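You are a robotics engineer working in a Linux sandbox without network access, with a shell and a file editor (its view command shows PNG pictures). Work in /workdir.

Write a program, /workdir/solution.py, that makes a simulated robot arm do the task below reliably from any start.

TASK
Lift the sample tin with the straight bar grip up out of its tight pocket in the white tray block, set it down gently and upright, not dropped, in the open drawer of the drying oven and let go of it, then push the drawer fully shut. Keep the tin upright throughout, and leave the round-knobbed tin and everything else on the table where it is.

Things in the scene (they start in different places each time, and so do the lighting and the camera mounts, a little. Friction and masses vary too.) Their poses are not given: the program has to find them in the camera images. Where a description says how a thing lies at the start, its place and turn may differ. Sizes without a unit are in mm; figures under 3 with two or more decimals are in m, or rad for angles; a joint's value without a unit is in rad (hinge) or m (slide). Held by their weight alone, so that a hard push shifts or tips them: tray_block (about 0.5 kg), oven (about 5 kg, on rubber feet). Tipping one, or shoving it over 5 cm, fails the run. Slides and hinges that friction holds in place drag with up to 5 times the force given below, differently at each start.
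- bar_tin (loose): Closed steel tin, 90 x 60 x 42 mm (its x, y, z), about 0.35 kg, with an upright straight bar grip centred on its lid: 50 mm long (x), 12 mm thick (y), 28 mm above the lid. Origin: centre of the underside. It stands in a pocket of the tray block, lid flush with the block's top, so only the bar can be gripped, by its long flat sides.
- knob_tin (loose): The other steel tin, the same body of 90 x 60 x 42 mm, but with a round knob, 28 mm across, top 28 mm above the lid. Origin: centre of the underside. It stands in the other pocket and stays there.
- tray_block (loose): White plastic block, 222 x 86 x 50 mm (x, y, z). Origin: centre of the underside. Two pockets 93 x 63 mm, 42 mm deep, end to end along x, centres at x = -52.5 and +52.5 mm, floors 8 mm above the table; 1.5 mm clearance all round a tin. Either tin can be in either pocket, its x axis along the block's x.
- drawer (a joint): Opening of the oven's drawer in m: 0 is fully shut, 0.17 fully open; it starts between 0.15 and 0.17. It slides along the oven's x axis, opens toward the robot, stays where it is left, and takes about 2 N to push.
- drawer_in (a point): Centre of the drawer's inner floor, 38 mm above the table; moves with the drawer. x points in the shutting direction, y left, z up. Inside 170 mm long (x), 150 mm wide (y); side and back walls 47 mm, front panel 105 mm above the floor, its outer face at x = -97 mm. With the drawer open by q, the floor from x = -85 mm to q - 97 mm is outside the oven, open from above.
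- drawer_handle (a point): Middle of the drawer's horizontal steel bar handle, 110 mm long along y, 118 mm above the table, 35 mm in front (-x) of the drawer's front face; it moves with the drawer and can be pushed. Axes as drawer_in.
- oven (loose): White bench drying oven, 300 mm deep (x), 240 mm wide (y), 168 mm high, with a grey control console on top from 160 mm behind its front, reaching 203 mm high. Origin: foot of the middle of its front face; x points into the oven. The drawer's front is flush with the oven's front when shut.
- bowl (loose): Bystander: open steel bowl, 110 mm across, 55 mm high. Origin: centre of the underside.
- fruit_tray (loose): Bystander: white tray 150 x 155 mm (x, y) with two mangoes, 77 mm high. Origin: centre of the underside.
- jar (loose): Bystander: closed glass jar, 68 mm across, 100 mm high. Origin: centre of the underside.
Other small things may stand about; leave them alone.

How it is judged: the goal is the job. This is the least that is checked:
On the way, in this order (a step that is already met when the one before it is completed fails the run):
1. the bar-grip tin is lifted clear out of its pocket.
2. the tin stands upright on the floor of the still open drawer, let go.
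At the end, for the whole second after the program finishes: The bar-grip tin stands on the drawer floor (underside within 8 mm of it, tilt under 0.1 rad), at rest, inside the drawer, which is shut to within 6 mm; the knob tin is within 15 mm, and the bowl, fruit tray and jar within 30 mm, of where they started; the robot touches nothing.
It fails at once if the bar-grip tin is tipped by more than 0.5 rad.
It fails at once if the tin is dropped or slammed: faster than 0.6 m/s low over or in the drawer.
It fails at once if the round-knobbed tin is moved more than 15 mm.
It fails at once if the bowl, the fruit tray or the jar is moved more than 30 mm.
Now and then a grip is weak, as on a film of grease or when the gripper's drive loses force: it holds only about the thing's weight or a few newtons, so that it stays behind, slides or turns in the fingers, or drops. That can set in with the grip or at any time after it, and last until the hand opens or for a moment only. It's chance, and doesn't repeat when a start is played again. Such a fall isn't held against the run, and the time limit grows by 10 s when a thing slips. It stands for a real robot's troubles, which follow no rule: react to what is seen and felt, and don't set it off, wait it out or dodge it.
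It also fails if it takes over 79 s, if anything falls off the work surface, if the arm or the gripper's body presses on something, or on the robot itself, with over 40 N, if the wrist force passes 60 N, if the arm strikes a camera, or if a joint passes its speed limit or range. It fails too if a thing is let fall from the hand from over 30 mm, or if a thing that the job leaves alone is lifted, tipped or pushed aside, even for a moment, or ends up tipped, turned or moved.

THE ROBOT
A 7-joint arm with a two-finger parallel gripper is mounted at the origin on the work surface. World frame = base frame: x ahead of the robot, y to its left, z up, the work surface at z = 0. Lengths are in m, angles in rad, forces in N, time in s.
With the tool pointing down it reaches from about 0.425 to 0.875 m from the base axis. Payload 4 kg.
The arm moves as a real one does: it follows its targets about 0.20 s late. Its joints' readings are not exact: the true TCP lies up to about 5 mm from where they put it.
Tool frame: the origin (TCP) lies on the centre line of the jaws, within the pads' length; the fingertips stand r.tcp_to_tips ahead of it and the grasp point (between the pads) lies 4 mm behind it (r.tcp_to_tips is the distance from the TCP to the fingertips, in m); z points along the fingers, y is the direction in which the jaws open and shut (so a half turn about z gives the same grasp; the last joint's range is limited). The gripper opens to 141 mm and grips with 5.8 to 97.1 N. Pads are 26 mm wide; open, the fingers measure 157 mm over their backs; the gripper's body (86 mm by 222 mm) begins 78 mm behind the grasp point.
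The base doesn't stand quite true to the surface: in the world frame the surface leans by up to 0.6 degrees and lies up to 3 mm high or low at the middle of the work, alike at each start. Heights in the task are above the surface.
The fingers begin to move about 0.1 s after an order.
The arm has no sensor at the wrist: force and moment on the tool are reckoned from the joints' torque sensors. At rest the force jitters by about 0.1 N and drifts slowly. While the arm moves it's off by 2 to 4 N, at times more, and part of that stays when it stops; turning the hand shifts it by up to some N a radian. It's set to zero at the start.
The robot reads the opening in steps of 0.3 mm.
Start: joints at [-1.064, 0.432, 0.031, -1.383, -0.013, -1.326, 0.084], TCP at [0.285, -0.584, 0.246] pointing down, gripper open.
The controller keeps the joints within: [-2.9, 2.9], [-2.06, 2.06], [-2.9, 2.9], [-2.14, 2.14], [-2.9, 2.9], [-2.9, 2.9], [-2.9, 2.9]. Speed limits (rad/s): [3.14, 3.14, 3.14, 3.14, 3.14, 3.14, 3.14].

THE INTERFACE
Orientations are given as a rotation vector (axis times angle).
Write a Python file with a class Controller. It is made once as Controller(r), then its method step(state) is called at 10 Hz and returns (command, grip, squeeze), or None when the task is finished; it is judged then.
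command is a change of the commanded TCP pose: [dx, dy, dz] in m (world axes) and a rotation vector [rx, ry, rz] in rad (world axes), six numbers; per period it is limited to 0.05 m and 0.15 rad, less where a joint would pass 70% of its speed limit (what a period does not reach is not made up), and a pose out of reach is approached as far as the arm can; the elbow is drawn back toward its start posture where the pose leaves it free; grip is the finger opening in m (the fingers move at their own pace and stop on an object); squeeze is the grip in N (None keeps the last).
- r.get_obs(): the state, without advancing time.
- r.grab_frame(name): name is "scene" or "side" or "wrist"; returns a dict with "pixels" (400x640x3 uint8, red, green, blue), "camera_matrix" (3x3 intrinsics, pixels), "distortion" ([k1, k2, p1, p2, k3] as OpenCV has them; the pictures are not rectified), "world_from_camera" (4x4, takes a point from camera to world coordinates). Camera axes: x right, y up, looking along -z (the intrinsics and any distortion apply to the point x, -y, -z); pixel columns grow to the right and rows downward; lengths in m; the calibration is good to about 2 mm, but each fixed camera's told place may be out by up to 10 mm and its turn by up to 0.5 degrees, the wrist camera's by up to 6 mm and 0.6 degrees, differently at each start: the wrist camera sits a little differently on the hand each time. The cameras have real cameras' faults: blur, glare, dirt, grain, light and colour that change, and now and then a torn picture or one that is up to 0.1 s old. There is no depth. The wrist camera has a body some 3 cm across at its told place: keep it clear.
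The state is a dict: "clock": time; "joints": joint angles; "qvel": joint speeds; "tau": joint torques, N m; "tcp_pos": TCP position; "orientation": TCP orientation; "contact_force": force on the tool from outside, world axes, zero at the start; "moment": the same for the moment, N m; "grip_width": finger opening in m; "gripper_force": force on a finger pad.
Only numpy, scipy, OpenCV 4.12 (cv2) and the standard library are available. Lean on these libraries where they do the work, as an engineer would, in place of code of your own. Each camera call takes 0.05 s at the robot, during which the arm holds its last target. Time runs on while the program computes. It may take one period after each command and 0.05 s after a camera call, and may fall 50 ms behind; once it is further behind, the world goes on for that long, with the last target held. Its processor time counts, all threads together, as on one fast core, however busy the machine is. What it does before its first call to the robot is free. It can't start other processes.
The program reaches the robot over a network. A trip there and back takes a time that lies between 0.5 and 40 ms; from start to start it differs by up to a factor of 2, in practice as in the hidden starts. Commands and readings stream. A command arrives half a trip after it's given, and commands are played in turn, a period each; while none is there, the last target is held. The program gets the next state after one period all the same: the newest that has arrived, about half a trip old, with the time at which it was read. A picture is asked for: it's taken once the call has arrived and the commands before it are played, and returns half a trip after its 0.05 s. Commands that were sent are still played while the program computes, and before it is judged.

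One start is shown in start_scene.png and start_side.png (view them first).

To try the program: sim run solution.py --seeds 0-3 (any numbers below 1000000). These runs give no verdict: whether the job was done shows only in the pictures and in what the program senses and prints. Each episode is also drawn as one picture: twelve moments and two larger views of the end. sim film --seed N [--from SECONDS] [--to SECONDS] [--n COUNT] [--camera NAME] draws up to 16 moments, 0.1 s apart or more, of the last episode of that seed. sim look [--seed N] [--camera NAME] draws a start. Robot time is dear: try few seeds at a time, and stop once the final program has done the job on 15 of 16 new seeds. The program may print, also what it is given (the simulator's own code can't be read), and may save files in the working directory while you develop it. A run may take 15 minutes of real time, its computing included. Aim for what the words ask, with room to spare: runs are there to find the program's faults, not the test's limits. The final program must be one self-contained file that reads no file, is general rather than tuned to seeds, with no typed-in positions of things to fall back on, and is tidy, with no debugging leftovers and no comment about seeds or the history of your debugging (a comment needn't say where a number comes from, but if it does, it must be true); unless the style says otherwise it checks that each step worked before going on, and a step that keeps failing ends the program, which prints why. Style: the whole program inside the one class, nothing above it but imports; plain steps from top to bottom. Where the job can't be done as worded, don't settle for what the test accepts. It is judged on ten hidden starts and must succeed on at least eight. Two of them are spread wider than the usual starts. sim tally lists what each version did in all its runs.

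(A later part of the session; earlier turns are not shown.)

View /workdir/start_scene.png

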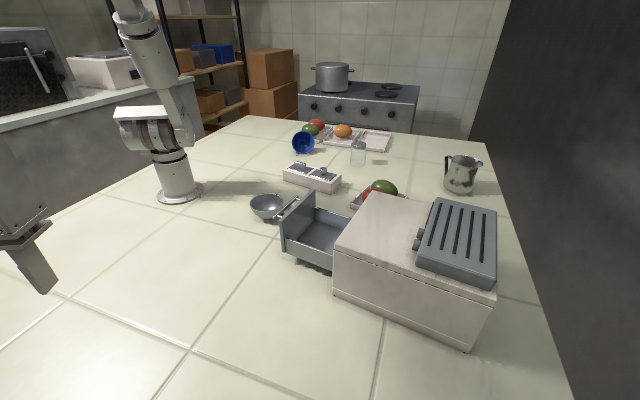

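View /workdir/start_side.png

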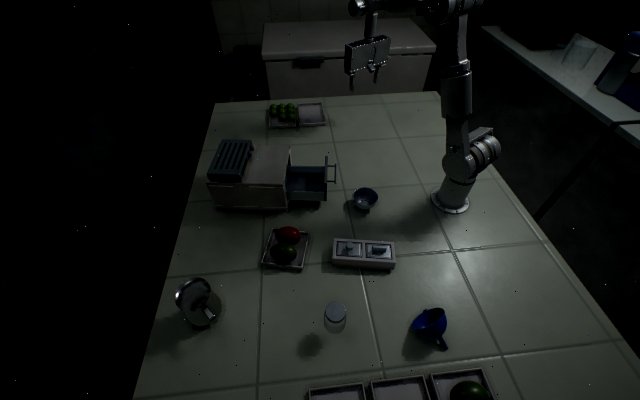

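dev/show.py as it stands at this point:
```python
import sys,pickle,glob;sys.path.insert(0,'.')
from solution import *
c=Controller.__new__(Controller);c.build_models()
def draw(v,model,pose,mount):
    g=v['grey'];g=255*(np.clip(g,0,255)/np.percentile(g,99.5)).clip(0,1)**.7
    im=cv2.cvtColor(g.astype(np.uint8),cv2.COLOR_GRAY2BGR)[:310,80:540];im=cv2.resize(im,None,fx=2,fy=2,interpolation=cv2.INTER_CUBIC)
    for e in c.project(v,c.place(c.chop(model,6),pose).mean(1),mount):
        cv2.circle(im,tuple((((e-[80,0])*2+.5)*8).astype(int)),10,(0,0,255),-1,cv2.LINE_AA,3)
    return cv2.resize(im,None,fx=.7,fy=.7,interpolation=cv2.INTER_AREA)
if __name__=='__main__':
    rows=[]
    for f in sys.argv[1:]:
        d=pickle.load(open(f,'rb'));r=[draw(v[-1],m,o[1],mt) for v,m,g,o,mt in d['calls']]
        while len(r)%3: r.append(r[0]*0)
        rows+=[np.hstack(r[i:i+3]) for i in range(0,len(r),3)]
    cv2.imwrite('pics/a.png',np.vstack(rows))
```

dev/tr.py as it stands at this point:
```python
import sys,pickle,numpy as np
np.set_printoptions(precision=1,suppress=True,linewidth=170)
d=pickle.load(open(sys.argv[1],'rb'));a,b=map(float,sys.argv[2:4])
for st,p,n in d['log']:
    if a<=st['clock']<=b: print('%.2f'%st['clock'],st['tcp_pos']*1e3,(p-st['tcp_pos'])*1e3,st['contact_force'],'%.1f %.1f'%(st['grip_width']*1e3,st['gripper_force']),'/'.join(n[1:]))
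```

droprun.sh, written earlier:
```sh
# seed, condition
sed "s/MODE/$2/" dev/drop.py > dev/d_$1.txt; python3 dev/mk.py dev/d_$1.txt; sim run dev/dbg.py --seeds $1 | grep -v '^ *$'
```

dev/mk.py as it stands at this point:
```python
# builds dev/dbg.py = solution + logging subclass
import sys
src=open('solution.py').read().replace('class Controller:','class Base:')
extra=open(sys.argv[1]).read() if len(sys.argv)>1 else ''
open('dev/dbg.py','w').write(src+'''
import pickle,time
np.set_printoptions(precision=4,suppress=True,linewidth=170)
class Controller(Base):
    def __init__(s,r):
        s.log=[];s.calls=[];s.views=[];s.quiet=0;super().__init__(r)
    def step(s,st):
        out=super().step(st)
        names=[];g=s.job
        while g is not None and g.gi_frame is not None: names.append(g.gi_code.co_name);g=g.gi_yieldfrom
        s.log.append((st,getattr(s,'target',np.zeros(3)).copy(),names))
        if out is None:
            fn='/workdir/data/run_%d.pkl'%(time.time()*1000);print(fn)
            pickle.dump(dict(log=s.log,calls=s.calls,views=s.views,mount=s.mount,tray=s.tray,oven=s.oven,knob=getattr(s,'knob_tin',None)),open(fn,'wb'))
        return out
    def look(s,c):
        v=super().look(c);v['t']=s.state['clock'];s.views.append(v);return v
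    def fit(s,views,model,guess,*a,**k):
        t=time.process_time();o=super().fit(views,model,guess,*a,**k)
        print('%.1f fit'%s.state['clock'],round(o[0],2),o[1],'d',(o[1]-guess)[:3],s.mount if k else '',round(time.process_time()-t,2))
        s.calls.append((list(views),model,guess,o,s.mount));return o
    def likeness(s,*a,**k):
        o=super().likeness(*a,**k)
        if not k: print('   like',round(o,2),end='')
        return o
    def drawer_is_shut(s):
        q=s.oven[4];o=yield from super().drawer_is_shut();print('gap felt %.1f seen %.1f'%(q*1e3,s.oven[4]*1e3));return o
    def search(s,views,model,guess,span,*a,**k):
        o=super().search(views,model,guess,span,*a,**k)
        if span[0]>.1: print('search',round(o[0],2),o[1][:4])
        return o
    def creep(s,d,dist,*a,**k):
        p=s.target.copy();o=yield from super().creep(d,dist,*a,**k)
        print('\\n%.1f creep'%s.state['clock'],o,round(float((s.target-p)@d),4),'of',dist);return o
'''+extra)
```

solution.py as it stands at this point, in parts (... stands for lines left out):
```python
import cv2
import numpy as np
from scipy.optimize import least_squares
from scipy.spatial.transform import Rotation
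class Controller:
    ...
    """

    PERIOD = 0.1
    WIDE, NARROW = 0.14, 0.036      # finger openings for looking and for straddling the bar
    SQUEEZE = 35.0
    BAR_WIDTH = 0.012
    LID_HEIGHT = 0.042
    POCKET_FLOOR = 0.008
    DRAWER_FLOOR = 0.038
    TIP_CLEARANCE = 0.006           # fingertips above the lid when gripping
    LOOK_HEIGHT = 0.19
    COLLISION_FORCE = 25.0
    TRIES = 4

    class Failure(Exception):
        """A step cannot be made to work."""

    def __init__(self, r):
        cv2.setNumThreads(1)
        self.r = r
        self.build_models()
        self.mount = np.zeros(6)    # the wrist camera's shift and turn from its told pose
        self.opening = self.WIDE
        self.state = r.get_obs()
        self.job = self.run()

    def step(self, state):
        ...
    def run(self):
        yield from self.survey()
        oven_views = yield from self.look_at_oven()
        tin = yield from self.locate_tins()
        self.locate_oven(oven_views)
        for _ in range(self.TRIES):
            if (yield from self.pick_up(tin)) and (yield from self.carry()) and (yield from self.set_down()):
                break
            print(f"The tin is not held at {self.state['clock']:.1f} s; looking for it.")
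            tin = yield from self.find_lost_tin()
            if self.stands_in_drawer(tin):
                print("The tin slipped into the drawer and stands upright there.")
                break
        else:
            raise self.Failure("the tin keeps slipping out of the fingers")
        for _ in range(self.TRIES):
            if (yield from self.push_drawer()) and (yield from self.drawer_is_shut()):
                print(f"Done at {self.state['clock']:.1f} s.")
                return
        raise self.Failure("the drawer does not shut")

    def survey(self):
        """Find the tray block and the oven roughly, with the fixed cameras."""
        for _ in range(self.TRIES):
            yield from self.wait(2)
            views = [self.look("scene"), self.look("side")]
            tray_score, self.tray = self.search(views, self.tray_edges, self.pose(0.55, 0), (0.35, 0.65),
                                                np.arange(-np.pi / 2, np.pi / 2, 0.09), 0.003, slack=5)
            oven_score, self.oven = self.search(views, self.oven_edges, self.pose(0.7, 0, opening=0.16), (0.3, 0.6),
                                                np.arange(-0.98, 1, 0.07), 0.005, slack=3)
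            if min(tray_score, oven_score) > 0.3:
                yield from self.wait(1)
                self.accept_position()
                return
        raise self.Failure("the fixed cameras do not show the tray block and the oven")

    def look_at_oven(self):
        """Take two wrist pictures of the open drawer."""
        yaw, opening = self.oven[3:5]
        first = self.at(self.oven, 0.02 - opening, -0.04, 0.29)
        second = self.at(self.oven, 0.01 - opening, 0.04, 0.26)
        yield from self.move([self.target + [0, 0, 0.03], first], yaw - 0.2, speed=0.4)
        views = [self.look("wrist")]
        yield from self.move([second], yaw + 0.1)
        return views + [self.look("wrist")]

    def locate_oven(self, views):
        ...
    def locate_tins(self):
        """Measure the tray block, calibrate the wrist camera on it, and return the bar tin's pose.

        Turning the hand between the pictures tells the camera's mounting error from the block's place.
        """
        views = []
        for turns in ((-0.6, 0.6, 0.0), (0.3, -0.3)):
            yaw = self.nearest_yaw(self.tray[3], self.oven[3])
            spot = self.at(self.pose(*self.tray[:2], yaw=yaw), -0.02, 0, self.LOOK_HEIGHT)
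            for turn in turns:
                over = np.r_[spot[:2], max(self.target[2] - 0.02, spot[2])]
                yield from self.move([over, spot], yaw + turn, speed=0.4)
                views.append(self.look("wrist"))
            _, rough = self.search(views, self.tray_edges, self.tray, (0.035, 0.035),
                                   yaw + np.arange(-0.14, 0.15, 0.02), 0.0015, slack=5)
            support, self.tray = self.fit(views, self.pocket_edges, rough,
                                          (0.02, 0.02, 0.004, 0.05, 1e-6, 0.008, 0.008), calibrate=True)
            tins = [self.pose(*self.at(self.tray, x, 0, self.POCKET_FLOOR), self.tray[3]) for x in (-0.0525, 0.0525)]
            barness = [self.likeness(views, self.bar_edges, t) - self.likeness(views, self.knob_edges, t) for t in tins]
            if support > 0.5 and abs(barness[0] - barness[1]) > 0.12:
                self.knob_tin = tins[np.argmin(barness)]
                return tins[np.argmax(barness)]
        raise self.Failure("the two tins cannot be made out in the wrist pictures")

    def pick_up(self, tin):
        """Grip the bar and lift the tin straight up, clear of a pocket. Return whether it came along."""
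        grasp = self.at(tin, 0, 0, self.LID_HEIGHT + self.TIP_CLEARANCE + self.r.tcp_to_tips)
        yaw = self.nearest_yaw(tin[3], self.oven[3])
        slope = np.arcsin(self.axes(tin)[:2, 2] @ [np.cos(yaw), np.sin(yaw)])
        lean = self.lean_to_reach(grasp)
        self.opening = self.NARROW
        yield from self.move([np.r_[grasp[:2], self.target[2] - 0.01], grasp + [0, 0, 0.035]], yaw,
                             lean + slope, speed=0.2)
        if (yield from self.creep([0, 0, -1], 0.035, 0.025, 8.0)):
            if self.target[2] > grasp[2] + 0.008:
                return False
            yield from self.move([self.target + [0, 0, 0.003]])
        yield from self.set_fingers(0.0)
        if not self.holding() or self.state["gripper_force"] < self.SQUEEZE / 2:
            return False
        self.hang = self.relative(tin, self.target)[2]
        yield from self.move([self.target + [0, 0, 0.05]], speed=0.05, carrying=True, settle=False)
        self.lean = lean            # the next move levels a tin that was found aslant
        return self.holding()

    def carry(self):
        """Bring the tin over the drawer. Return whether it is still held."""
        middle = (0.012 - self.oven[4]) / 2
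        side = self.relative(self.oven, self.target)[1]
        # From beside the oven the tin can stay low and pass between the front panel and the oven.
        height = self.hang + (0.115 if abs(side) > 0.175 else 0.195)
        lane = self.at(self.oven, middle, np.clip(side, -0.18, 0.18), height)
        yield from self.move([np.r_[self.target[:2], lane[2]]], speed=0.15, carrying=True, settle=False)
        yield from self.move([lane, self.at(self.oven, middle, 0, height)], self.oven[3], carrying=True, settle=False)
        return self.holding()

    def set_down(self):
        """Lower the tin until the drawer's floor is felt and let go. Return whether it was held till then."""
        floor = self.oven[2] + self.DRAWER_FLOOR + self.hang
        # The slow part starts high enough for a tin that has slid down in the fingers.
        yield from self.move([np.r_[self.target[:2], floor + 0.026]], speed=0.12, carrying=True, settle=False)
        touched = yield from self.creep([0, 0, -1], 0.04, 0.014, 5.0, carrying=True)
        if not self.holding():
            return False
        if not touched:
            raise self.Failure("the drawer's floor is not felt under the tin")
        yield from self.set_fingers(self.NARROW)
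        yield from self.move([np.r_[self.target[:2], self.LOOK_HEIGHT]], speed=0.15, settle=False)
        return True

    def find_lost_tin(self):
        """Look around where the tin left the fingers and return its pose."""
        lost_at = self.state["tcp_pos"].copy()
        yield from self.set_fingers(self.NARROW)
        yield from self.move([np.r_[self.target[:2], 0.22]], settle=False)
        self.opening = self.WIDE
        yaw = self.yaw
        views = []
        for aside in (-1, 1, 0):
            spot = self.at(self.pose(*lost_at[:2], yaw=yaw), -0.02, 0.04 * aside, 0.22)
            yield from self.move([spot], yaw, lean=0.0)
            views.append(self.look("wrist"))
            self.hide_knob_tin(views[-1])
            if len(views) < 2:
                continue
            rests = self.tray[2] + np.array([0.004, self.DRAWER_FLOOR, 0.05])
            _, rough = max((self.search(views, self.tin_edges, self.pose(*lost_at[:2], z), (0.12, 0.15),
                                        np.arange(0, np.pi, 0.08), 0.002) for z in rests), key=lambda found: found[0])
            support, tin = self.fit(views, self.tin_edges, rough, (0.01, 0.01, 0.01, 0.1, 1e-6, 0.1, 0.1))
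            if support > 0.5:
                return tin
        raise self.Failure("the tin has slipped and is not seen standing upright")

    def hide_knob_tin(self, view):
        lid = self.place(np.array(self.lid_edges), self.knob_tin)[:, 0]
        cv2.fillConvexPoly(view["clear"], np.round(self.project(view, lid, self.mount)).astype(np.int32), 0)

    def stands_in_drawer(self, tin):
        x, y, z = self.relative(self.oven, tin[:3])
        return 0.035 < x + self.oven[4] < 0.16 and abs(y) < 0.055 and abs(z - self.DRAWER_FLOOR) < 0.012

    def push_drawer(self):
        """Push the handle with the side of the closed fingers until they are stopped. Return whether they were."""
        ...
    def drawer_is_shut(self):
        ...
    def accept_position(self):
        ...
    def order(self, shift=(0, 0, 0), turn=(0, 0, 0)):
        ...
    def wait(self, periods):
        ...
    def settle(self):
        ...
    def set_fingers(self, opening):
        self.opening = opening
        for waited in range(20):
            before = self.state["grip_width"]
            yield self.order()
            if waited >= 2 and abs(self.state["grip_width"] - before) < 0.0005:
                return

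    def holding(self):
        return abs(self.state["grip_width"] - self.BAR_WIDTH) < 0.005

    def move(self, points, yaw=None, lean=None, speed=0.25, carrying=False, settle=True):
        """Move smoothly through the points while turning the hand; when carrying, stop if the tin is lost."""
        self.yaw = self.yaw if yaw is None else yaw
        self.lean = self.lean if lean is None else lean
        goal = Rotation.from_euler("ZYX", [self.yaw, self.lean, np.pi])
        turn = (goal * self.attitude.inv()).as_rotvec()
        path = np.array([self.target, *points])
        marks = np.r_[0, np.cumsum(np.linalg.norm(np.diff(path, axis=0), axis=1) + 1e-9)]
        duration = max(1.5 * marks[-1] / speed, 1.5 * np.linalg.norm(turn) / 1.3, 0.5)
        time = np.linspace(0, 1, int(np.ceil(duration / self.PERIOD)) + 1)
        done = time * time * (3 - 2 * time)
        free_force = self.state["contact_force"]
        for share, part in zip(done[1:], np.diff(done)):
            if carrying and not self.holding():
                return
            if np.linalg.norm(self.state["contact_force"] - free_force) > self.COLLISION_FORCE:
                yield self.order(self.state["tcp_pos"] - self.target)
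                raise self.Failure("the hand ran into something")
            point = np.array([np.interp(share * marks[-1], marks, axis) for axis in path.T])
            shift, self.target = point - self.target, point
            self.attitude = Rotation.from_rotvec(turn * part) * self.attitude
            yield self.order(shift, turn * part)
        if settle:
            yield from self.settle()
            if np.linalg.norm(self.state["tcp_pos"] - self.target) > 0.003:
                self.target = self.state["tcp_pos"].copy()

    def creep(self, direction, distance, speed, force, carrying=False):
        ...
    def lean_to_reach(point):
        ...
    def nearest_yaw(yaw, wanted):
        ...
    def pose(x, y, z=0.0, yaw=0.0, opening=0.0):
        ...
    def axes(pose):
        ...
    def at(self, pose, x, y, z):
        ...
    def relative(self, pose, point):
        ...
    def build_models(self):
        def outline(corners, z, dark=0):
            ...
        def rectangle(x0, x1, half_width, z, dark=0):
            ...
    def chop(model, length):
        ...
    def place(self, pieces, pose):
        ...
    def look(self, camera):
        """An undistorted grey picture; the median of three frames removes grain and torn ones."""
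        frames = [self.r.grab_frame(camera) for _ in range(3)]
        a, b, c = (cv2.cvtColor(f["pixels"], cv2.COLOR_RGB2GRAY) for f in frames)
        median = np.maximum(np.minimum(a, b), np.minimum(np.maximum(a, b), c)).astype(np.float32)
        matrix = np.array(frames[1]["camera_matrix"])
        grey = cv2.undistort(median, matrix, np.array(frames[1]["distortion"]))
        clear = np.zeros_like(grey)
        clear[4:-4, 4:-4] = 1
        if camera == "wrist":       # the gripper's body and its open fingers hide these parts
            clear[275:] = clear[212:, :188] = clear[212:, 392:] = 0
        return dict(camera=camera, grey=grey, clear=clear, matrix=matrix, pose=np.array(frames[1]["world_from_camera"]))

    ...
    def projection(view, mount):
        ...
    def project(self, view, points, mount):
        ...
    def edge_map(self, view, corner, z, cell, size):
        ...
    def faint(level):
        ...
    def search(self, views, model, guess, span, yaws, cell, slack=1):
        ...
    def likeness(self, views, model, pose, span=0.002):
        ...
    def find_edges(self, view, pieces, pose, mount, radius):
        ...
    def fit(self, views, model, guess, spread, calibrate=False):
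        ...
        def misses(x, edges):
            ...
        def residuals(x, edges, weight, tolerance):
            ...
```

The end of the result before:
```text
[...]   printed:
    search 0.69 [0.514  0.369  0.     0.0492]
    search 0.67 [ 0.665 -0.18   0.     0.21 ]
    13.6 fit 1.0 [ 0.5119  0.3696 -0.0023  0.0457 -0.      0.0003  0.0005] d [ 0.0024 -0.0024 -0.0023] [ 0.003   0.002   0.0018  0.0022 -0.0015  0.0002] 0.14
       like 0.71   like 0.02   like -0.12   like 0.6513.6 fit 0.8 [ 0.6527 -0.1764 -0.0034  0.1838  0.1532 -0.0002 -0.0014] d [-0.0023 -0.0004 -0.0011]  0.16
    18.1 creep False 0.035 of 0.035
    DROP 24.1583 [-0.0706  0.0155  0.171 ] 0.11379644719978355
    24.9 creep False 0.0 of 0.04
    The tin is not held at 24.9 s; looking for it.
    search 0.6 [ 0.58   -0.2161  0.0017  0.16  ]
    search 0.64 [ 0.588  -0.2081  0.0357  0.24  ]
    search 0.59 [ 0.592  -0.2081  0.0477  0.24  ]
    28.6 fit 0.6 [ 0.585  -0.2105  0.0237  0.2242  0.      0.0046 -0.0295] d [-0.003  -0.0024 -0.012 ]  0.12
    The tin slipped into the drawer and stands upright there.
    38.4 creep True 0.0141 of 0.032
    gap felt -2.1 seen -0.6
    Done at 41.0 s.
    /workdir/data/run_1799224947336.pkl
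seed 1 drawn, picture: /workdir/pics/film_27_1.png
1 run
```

```bash
cd /workdir; python3 dev/show.py data/run_1799224832319.pkl data/run_1799224886407.pkl data/run_1799224947336.pkl; python3 dev/tr.py data/run_1799224886407.pkl 29 32; sim film --seed 13 --from 22.3 --to 31 --n 12 --camera side
```

View /workdir/pics/a.png

View /workdir/pics/film_26_13.png

```text
29.06 [676.4  30.5 101.5] [ -0.8  -1.1 -12.8] [ 3.8 -2.8  0.3] 36.1 0.0 pick_up/move/settle/wait
29.16 [676.1  30.5  94.7] [-0.5 -1.1 -6. ] [ 2.3 -2.4  1. ] 36.1 0.0 pick_up/move/settle/wait
29.26 [676.1  30.5  91.3] [-0.5 -1.  -2.6] [ 2.6 -1.9  0.4] 36.1 0.0 pick_up/move/settle/wait
29.36 [676.1  30.5  89.9] [-0.5 -1.  -1.2] [ 2.6 -2.3 -0. ] 36.1 0.0 pick_up/move/settle
29.46 [676.1  30.5  89.3] [-0.5 -1.  -0.6] [ 2.7 -1.8 -0.3] 36.1 0.0 pick_up/move/settle
29.56 [676.1  30.5  89. ] [-0.5 -1.  -2.8] [ 3.  -2.2 -0.4] 36.1 0.0 pick_up/creep/creep
29.66 [676.   30.5  88.8] [-0.5 -1.  -5.1] [ 3.1 -2.2 -0.5] 36.1 0.0 pick_up/creep/creep
29.76 [676.1  30.5  87.8] [-0.5 -1.  -6.6] [ 3.  -1.9  0.1] 36.1 0.0 pick_up/creep/creep
29.86 [676.   30.5  85.9] [-0.4 -1.  -7.2] [ 3.2 -2.2 -0.1] 36.1 0.0 pick_up/creep/creep
29.96 [675.9  30.5  83.6] [-0.4 -1.  -7.4] [ 3.1 -2.7  0.8] 36.1 0.0 pick_up/creep/creep
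30.06 [676.   30.4  81.4] [-0.4 -1.  -7.6] [ 1.5 -2.   6.6] 36.1 3.5 pick_up/creep/creep
30.16 [676.4  30.4  81. ] [-0.8 -1.   0. ] [-2.9  0.2 15.1] 36.1 7.5 pick_up/creep/creep
30.26 [676.5  30.4  80.8] [-0.9 -1.   0.2] [-5.9  1.1 22.2] 36.1 11.0 find_lost_tin/set_fingers
30.36 [676.5  30.4  80.8] [-0.9 -0.9  0.2] [-6.   1.2 22.1] 36.1 10.9 find_lost_tin/set_fingers
30.46 [676.4  30.4  80.8] [-0.9 -0.9  0.2] [-5.1  1.  21.7] 36.1 10.7 find_lost_tin/set_fingers
30.56 [676.3  30.4  80.8] [-0.8 -0.9  5. ] [-3.4  0.5 20.6] 36.1 10.3 find_lost_tin/move
30.66 [676.2  30.4  80.8] [-0.7 -0.9 17.8] [-2.2  0.2 19.9] 36.1 9.9 find_lost_tin/move
30.76 [676.   30.4  81.2] [-0.4 -0.9 35.9] [ 2.9 -1.6  8.8] 36.1 4.4 find_lost_tin/move
30.86 [674.6  30.3  83.4] [ 1.  -0.8 33.6] [ 3.4 -1.7 -3.5] 36.1 0.0 find_lost_tin/move
30.96 [673.1  29.7  94.8] [ 2.5 -0.3 22.3] [ 2.2 -2.6  0.3] 36.1 0.0 
picture: /workdir/pics/part_0_13.png
```

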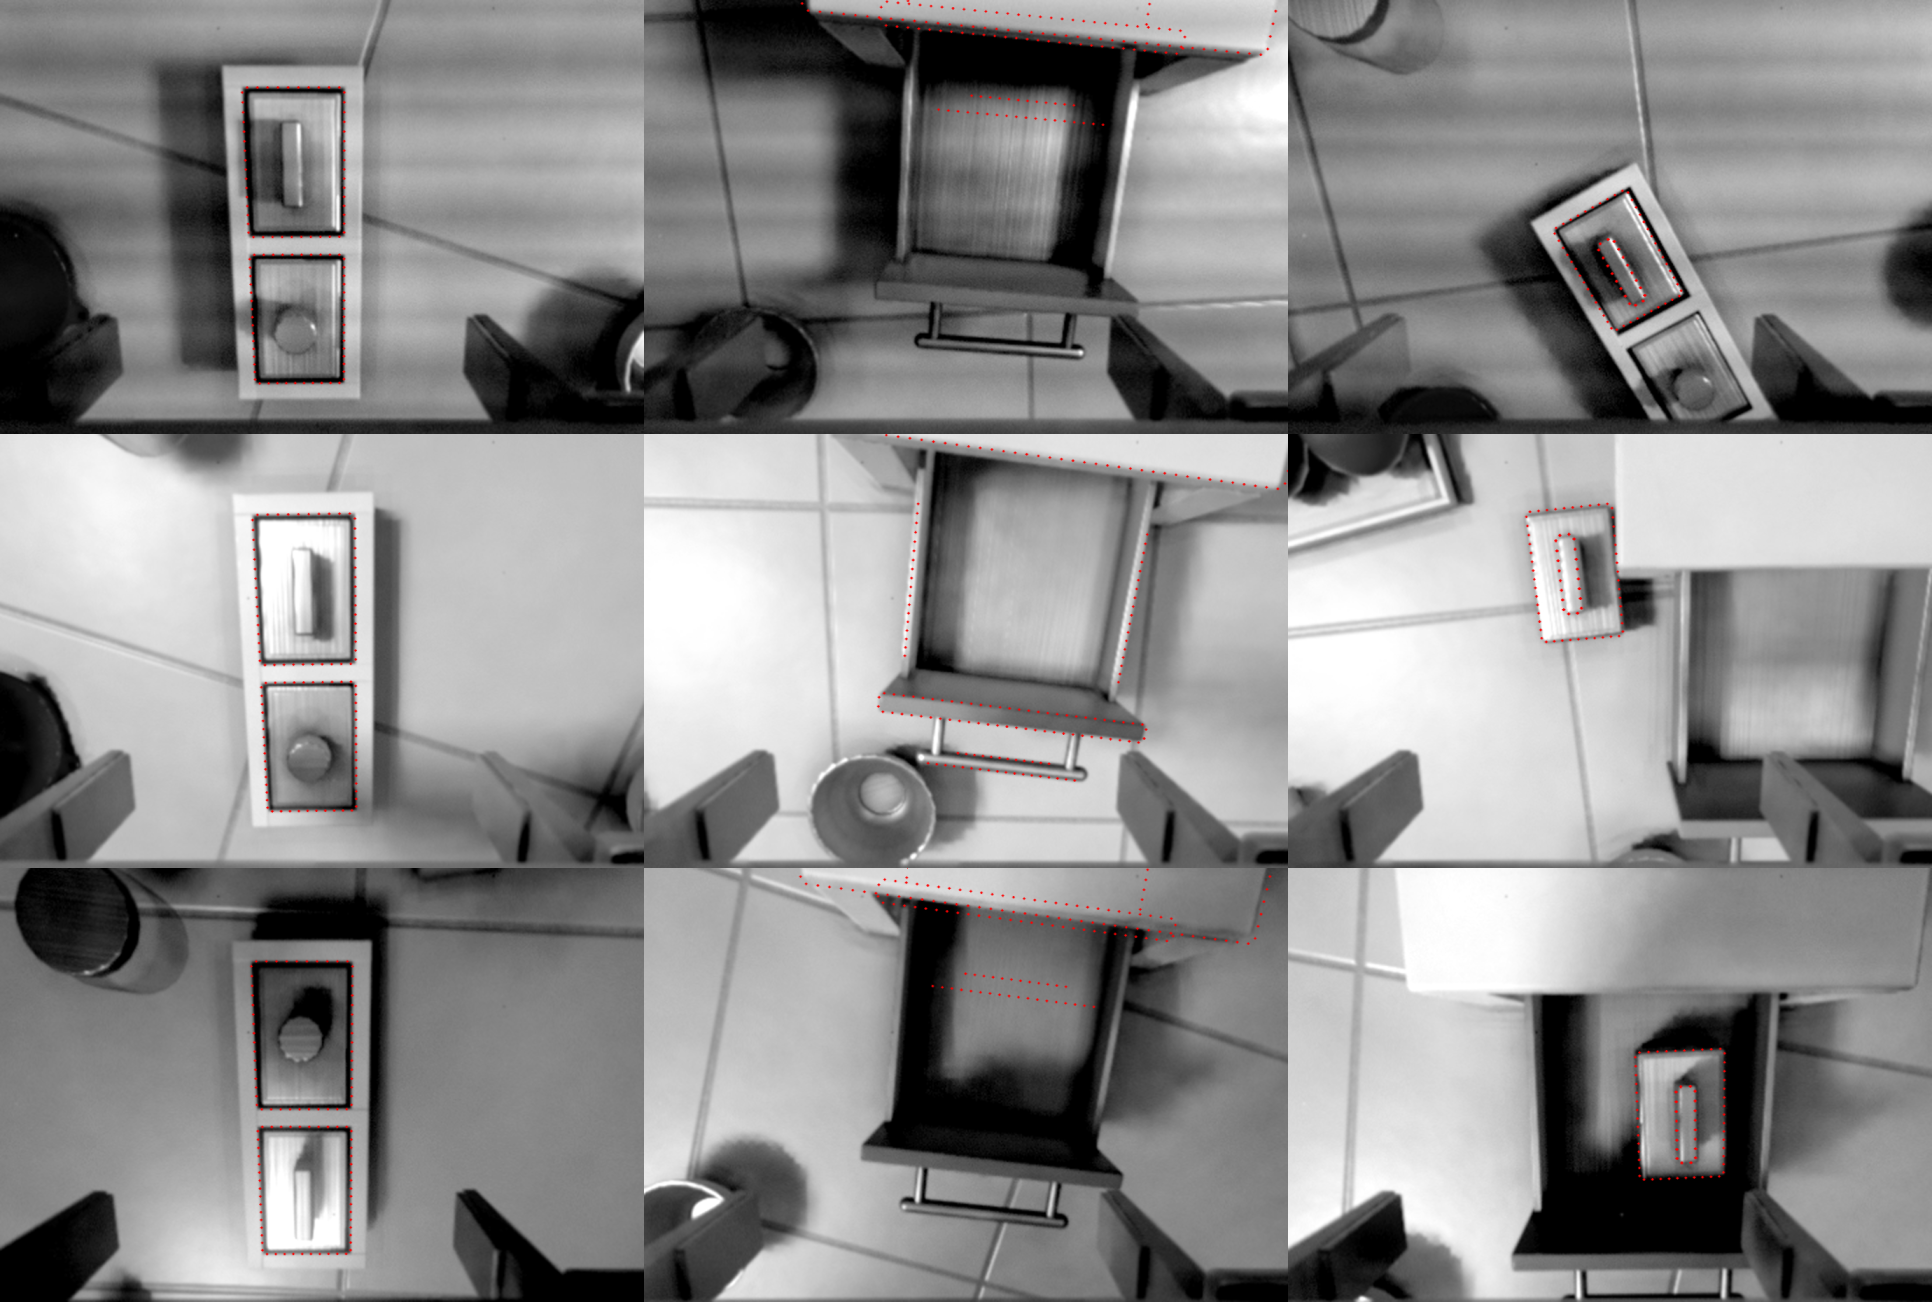

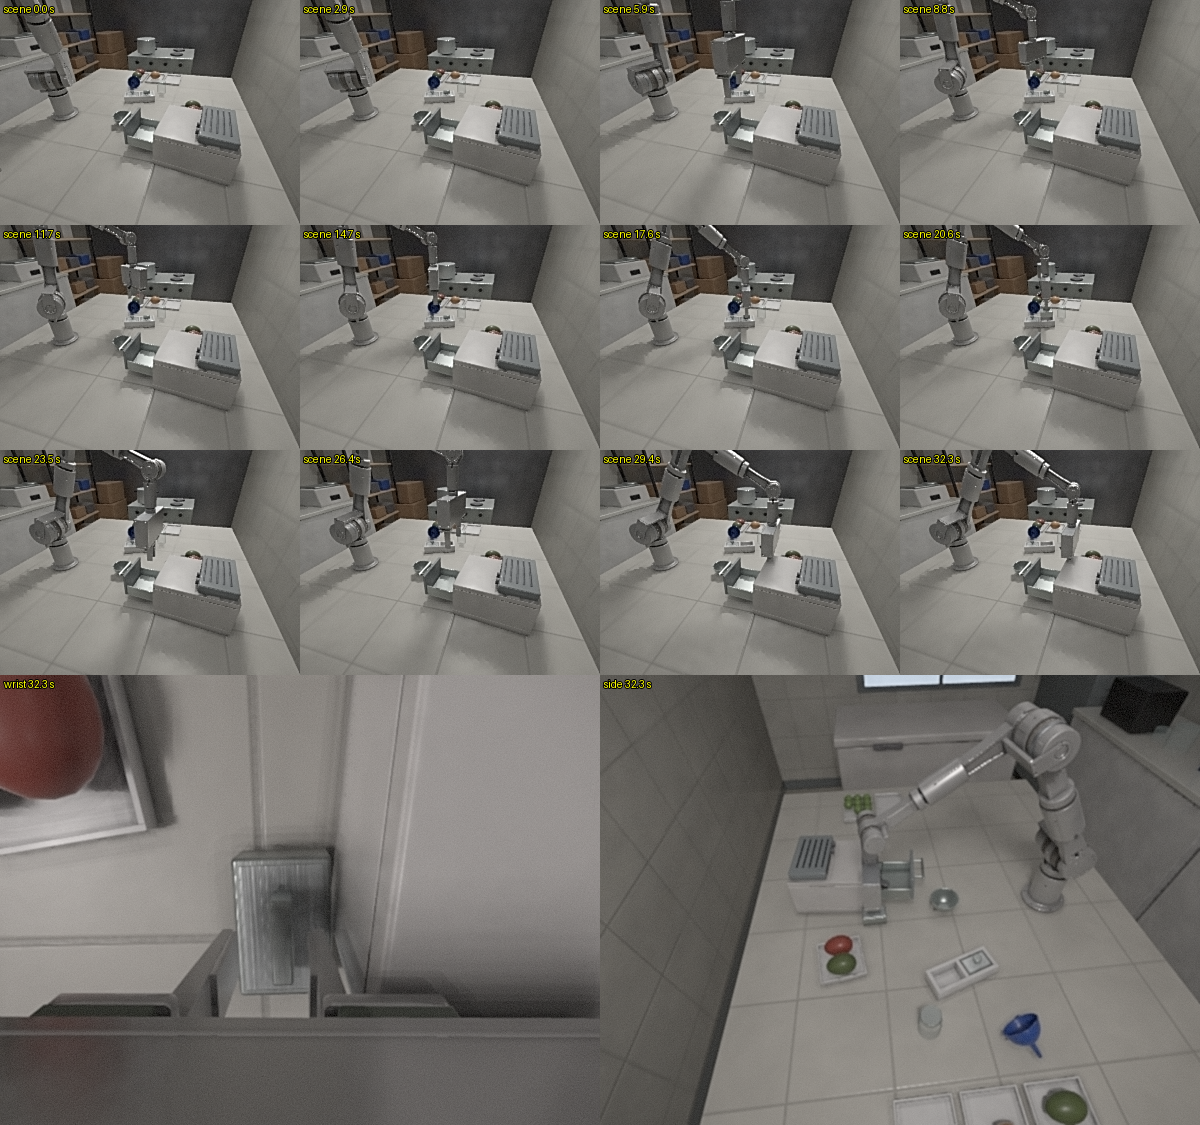

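```bash
cd /workdir; python3 - <<'E'
import re
s=open('solution.py').read()
def rep(a,b):
    global s
    assert s.count(a)==1,a
    s=s.replace(a,b)
def meth(name,new):
    global s
    m=re.search(r'    def %s\(.*?(?=\n    (def |@|# -----))'%name,s,re.S)
    s=s[:m.start()]+new.lstrip('\n')+s[m.end():]
meth('survey','''
    def survey(self):
        """Find the tray block and the oven roughly, with the fixed cameras and from high over the table."""
        yield from self.wait(3)
        views = [self.look("scene"), self.look("side")]
        yield from self.wait(1)
        self.accept_position()
        yield from self.move([[0.42, -0.3, 0.38], [0.44, 0.0, 0.42]], yaw=0.0, lean=0.0, speed=0.5)
        for _ in range(self.TRIES):
            views.append(self.look("wrist"))
            tray_score, self.tray = self.search(views, self.tray_edges, self.pose(0.55, 0), (0.35, 0.65),
                                                np.arange(-np.pi / 2, np.pi / 2, 0.09), 0.003, slack=5)
            oven_score, self.oven = self.search(views, self.oven_edges, self.pose(0.7, 0, opening=0.16), (0.3, 0.6),
                                                np.arange(-0.98, 1, 0.07), 0.005, slack=3)
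            if min(tray_score, oven_score) > 0.22:
                return
            yield from self.move([self.target + [0.05, 0, 0]])
        raise self.Failure("the cameras do not show the tray block and the oven")
''')
rep("yield from self.move([self.target + [0, 0, 0.03], first], yaw - 0.2, speed=0.4)","yield from self.move([first], yaw - 0.2, speed=0.4)")
rep("if support > 0.5 and abs(barness","if support > 0.7 and abs(barness")
meth('pick_up','''
    def pick_up(self, tin):
        """Feel for the lid, grip the bar and lift straight up, clear of a pocket. Return whether the tin came."""
        lid = self.at(tin, 0, 0, self.LID_HEIGHT + self.r.tcp_to_tips)
        yaw = self.nearest_yaw(tin[3], self.oven[3])
        lean = self.lean_to_reach(lid)
        slope = np.arcsin(self.axes(tin)[:2, 2] @ [np.cos(yaw), np.sin(yaw)])
        self.opening = self.NARROW
        yield from self.move([np.r_[lid[:2], self.target[2] - 0.01], lid + [0, 0, 0.045]], yaw, lean + slope, speed=0.2)
        if not (yield from self.creep([0, 0, -1], 0.07, 0.018, 5.0)):
            return False
        yield from self.move([self.target + [0, 0, self.TIP_CLEARANCE]])
        yield from self.set_fingers(0.0)
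        if not self.holding() or self.state["gripper_force"] < self.SQUEEZE / 2:
            return False
        yield from self.move([self.target + [0, 0, 0.05]], speed=0.05, carrying=True, settle=False)
        self.lean = lean            # the next move levels a tin that was found aslant
        return self.holding()
''')
rep("self.at(self.oven, middle, np.clip(side, -0.18, 0.18), height)","self.at(self.oven, middle, np.clip(side, -0.25, 0.25), height)")
rep("self.oven[3], carrying=True, settle=False)","self.oven[3], speed=0.2,\n                             carrying=True, settle=False)")
rep("TIP_CLEARANCE = 0.006 ","TIP_CLEARANCE = 0.004 ")
rep("        self.opening = self.WIDE\n        self.state = r.get_obs()\n","""        self.opening = self.WIDE
        self.hang = r.tcp_to_tips + self.TIP_CLEARANCE + self.LID_HEIGHT    # from the TCP to a held tin's underside
        self.state = r.get_obs()
""")
rep("0.04, 0.014, 5.0, carrying","0.042, 0.014, 4.5, carrying")
meth('find_lost_tin','''
    def find_lost_tin(self):
        """Look around where the tin left the fingers and return its pose."""
        lost_at = self.pose(*self.state["tcp_pos"][:2], self.tray[2], self.yaw)
        yield from self.set_fingers(self.NARROW)
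        yield from self.move([np.r_[self.target[:2], 0.22]], settle=False)
        self.opening = self.WIDE
        for spots in (((-0.02, -0.04), (-0.02, 0.04)), ((-0.08, 0.06), (-0.08, -0.06)), ((0.05, -0.06), (0.05, 0.06))):
            views = []
            for x, y in spots:
                yield from self.move([self.at(lost_at, x, y, 0.23)], lean=0.0)
                views.append(self.look("wrist"))
                self.hide_knob_tin(views[-1])
            found = [self.search(views, self.tin_edges, self.pose(*lost_at[:2], lost_at[2] + height), (0.16, 0.16),
                                 np.arange(0, np.pi, 0.08), 0.002)
                     for height in (0.0, self.POCKET_FLOOR, self.DRAWER_FLOOR, self.BLOCK_HEIGHT)]
            _, rough = max(found, key=lambda match: match[0] + 0.1 * self.is_supported(match[1]))
            support, level = self.fit(views, self.tin_edges, rough, (0.01, 0.01, 0.001, 0.1, 1e-6, 0.002, 0.002))
            tilted_support, tilted = self.fit(views, self.tin_edges, rough, (0.01, 0.01, 0.02, 0.1, 1e-6, 0.2, 0.2))
            if tilted_support > max(support + 0.1, 0.5) and 0.15 < np.hypot(*tilted[5:]) < 0.5:
                return tilted
            if support > 0.45:
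                return level
        raise self.Failure("the tin has slipped and is not seen standing upright")
''')
meth('stands_in_drawer','''
    def is_supported(self, tin):
        """Whether there is something at this height for the tin to stand on."""
        x, y, z = np.abs(self.relative(self.tray, tin[:3]))
        if x < 0.111 and y < 0.043:
            in_pocket = np.hypot(x - 0.0525, y) < 0.005 and abs(z - self.POCKET_FLOOR) < 0.004
            return in_pocket or abs(z - self.BLOCK_HEIGHT) < 0.004
        return self.stands_in_drawer(tin) or (z < 0.004 and not self.is_over_drawer(tin))

    def is_over_drawer(self, tin):
        x, y, _ = self.relative(self.oven, tin[:3])
        return 0.012 < x + self.oven[4] < 0.182 and abs(y) < 0.075

    def stands_in_drawer(self, tin):
        on_floor = abs(tin[2] - self.oven[2] - self.DRAWER_FLOOR) < 0.008
        return self.is_over_drawer(tin) and on_floor and np.hypot(*tin[5:]) < 0.1
''')
rep("    POCKET_FLOOR = 0.008\n","    POCKET_FLOOR = 0.008\n    BLOCK_HEIGHT = 0.05\n")
rep("COLLISION_FORCE = 25.0","COLLISION_FORCE = 22.0")
rep('''        free_force = self.state["contact_force"]
''','''        allowed_load = self.load() + self.COLLISION_FORCE
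''')
rep('''if np.linalg.norm(self.state["contact_force"] - free_force) > self.COLLISION_FORCE:''','''if self.load() > allowed_load:''')
rep('''    def holding(self):''','''    def load(self):
        return np.linalg.norm(self.state["contact_force"] - self.free_force)

    def holding(self):''')
rep('''        frames = [self.r.grab''','''        self.free_force = self.state["contact_force"]       # pictures are taken at rest, touching nothing
        frames = [self.r.grab''')
rep("self.at(self.pose(*self.tray[:2], yaw=yaw), -0.02","self.at(self.pose(*self.tray[:2], yaw=yaw), -0.02")
rep("[self.pose(*self.at(self.tray, x, 0, self.POCKET_FLOOR), self.tray[3])","[self.pose(*self.at(self.tray, x, 0, self.POCKET_FLOOR), self.tray[3])")
open('solution.py','w').write(s)
m=open('dev/mk.py').read().replace("s.calls.append((list(views),model,guess,o,s.mount))","s.calls.append((list(views),model,guess,(o[0],o[1].copy()),s.mount))")
open('dev/mk.py','w').write(m)
E
sed -i 's/hasattr(s,.hang.) and/s.state["gripper_force"]>20 and/' dev/drop.py
sh dev/droprun.sh 13 'abs(o[1])<0.25'; sh dev/droprun.sh 14 'zb>0.1 and np.linalg.norm((p-s.p0)[:2])>0.004'; sh dev/droprun.sh 0 'abs(o[1])<0.01 and zb<0.1';sh dev/droprun.sh 15 'zb>0.012'
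```

```text
seed 13: ran (63.65 s, 4.55 s of it while the program computed)
  peaks (forces smoothed over 0.04 s; joint_speed as a share of its limit): {'wrist_N': 20.57, 'joint_speed': 0.4}
  printed:
    search 0.65 [0.409  0.297  0.     0.3192]
    search 0.55 [ 0.665 -0.125  0.    -0.07 ]
    16.1 fit 1.0 [ 0.4089  0.3036 -0.0014  0.3284 -0.      0.0007 -0.0016] d [-0.0016  0.0036 -0.0014] [-0.0037 -0.0004  0.0007 -0.0009  0.0032  0.0001] 0.12
       like 0.03   like 0.59   like 0.63   like 0.0216.1 fit 0.82 [ 0.6603 -0.1221 -0.0018 -0.0984  0.1516  0.0001 -0.0014] d [-0.0007  0.0009 -0.0005]  0.14
    21.8 creep True 0.0482 of 0.07
    DROP 27.9833 [-0.0736  0.2475  0.1686] 0.11406243233253524
    The tin is not held at 28.7 s; looking for it.
    search 0.55 [ 0.6492  0.0312 -0.0014  3.04  ]
    search 0.52 [0.6492 0.0312 0.0066 2.96  ]
    search 0.46 [0.6372 0.0012 0.0366 2.96  ]
    search 0.42 [ 0.6252 -0.0388  0.0486  3.04  ]
    32.2 fit 0.62 [ 0.6474  0.0333 -0.0016  3.0086 -0.      0.0002 -0.    ] d [-0.0019  0.002  -0.0002]  0.13
    32.2 fit 0.56 [ 0.6451  0.0341 -0.0091  3.0001 -0.     -0.0106 -0.0119] d [-0.0041  0.0029 -0.0077]  0.12
    38.7 creep True 0.0485 of 0.07
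    49.5 creep True 0.0333 of 0.042
    59.1 creep True 0.0109 of 0.032
    gap felt 1.1 seen 0.1
    Done at 61.8 s.
    /workdir/data/run_1799225135974.pkl
seed 13 drawn, picture: /workdir/pics/film_28_13.png
1 run
seed 14: ran (69.2 s, 7.49 s of it while the program computed)
  peaks (forces smoothed over 0.04 s; joint_speed as a share of its limit): {'wrist_N': 19.72, 'joint_speed': 0.45}
  printed:
    search 0.68 [ 0.457   0.33    0.     -0.0408]
    search 0.54 [ 0.6   -0.305  0.     0.14 ]
    17.4 fit 1.0 [ 0.4555  0.3232 -0.0025 -0.0249  0.      0.0014  0.0003] d [ 0.0015  0.0007 -0.0025] [-0.0015  0.0016  0.0018  0.0017 -0.0004 -0.0005] 0.12
       like -0.02   like 0.7   like 0.65   like 0.1217.4 fit 0.9 [ 0.5929 -0.31   -0.0015  0.1464  0.1632 -0.0002  0.0039] d [-0.0031 -0.001   0.001 ]  0.14
    23.3 creep True 0.0471 of 0.07
    DROP 27.5583 [0.007  0.6275 0.1738] 0.12058686395074739
    The tin is not held at 28.3 s; looking for it.
    search 0.39 [ 0.5183  0.3435 -0.0025  3.04  ]
    search 0.43 [0.5203 0.3415 0.0055 3.04  ]
    search 0.41 [0.5223 0.3295 0.0355 2.88  ]
    search 0.39 [0.5263 0.3295 0.0475 3.04  ]
    31.8 fit 0.51 [ 0.5275  0.3287  0.0469  3.0661  0.     -0.0003  0.0002] d [ 0.0012 -0.0008 -0.0006]  0.16
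    31.8 fit 0.58 [ 0.531   0.3202  0.0584  3.0853 -0.      0.0854  0.0166] d [ 0.0047 -0.0093  0.0109]  0.14
    38.0 creep True 0.0505 of 0.07
    The tin is not held at 40.0 s; looking for it.
    search 0.44 [ 0.5119  0.3432 -0.0025  3.04  ]
    search 0.44 [0.5139 0.3432 0.0055 3.04  ]
    search 0.43 [0.5379 0.3612 0.0355 2.96  ]
    search 0.4 [0.5279 0.3412 0.0475 0.    ]
    43.8 fit 0.67 [ 0.5266  0.3408  0.0464 -0.0063 -0.     -0.0006  0.    ] d [-0.0013 -0.0004 -0.0011]  0.14
    43.8 fit 0.7 [ 0.5226  0.3357  0.0353 -0.0175 -0.     -0.0839  0.0487] d [-0.0053 -0.0055 -0.0122]  0.13
    49.8 creep True 0.0472 of 0.07
    The tin is not held at 51.2 s; looking for it.
    search 0.43 [ 0.5078  0.3476 -0.0025  3.12  ]
    search 0.46 [0.5098 0.3476 0.0055 3.04  ]
    search 0.41 [0.5358 0.3676 0.0355 3.04  ]
    search 0.4 [0.5138 0.3336 0.0475 0.    ]
    55.2 fit 0.52 [ 0.5137  0.3364  0.0474  0.0622  0.      0.0004 -0.0001] d [-0.0001  0.0028 -0.0001]  0.13
    55.2 fit 0.56 [ 0.5085  0.3341  0.0391  0.0324 -0.     -0.0218  0.0422] d [-0.0053  0.0005 -0.0084]  0.12
    61.1 creep True 0.0456 of 0.07
    The tin is not held at 62.5 s; looking for it.
    search 0.45 [ 0.4243  0.3629 -0.0025  0.    ]
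    search 0.45 [0.5183 0.3469 0.0055 3.04  ]
    search 0.43 [0.4443 0.3649 0.0355 3.12  ]
    search 0.42 [0.5403 0.3669 0.0475 2.96  ]
    66.5 fit 0.53 [ 0.4212  0.364  -0.002   0.0385 -0.      0.0003 -0.0001] d [-0.0031  0.0011  0.0005]  0.12
    66.5 fit 0.68 [ 0.4195  0.3646 -0.0234  0.0004 -0.     -0.0005 -0.076 ] d [-0.0048  0.0017 -0.0209]  0.12
    Stopped at 66.5 s: the tin keeps slipping out of the fingers
    /workdir/data/run_1799225257069.pkl
seed 14 drawn, picture: /workdir/pics/film_29_14.png
1 run
seed 0: ran (49.03 s, 4.9 s of it while the program computed)
  peaks (forces smoothed over 0.04 s; joint_speed as a share of its limit): {'wrist_N': 17.64, 'joint_speed': 0.39}
  printed:
    search 0.6 [0.52   0.204  0.     0.0492]
    search 0.47 [ 0.615 -0.25   0.    -0.21 ]
    16.5 fit 1.0 [ 0.5198  0.2    -0.0025  0.0384 -0.      0.0019  0.0042] d [ 0.0028  0.0005 -0.0025] [-0.0014  0.0023  0.002   0.0042 -0.0012 -0.0009] 0.14
       like 0.06   like 0.41   like 0.57   like -0.0516.5 fit 0.67 [ 0.614  -0.2667 -0.0035 -0.1892  0.163  -0.0003 -0.0024] d [-0.001  -0.0007 -0.0009]  0.16
    22.4 creep True 0.0469 of 0.07
    DROP 30.05 [-0.074   0.0006  0.1531] 0.09798196826019089
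    30.8 creep False 0.007 of 0.042
    The tin is not held at 30.8 s; looking for it.
    search 0.49 [ 0.536  -0.2657 -0.0025  2.88  ]
    search 0.49 [ 0.534  -0.2797  0.0055  2.88  ]
    search 0.5 [ 0.542  -0.2597  0.0355  2.88  ]
    search 0.46 [ 0.542  -0.2757  0.0475  2.8   ]
    34.8 fit 0.71 [ 0.541  -0.2602  0.0332  2.8729 -0.     -0.0007  0.    ] d [-0.001  -0.0005 -0.0023]  0.14
    34.8 fit 0.71 [ 0.542  -0.26    0.0301  2.8837  0.     -0.0075  0.0183] d [-0.     -0.0003 -0.0054]  0.14
    The tin slipped into the drawer and stands upright there.
    44.4 creep True 0.015 of 0.032
    gap felt -3.1 seen -1.6
    Done at 47.1 s.
    /workdir/data/run_1799225331146.pkl
seed 0 drawn, picture: /workdir/pics/film_30_0.png
1 run
seed 15: ran (60.3 s, 5.08 s of it while the program computed)
  peaks (forces smoothed over 0.04 s; joint_speed as a share of its limit): {'wrist_N': 27.58, 'joint_speed': 0.47}
  printed:
    search 0.64 [ 0.391   0.201   0.     -0.0408]
    search 0.45 [ 0.64  -0.085  0.    -0.21 ]
    16.1 fit 1.0 [ 0.3892  0.2    -0.0007 -0.0331 -0.      0.0005  0.0058] d [-0.0003 -0.004  -0.0007] [ 0.004   0.0005  0.0005  0.0026 -0.0041 -0.0003] 0.13
       like 0.01   like 0.7   like 0.72   like 0.0616.1 fit 0.77 [ 0.6419 -0.0846 -0.0004 -0.1794  0.1611  0.0002 -0.0013] d [ 0.0019 -0.0036  0.0002]  0.16
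    22.2 creep True 0.0487 of 0.07
    DROP 24.6083 [-0.2471  0.243   0.0695] 0.015411469367261543
    The tin is not held at 25.3 s; looking for it.
    search 0.71 [ 0.4384  0.1983 -0.0007  3.12  ]
    search 0.72 [0.4404 0.1983 0.0073 3.12  ]
    search 0.68 [0.4464 0.2003 0.0373 3.12  ]
    search 0.63 [0.4484 0.1983 0.0493 0.    ]
    29.2 fit 0.63 [ 0.441   0.1966  0.0082  3.103   0.     -0.0002 -0.0004] d [ 0.0006 -0.0017  0.0008]  0.14
    29.2 fit 0.8 [ 0.4402  0.1978  0.0141  3.1027 -0.     -0.0099 -0.0703] d [-0.0002 -0.0005  0.0068]  0.13
    35.5 creep True 0.0497 of 0.07
    45.9 creep True 0.0306 of 0.042
    55.7 creep True 0.01 of 0.032
    gap felt 2.0 seen 3.0
    Done at 58.4 s.
    /workdir/data/run_1799225417719.pkl
seed 15 drawn, picture: /workdir/pics/film_31_15.png
1 run
```

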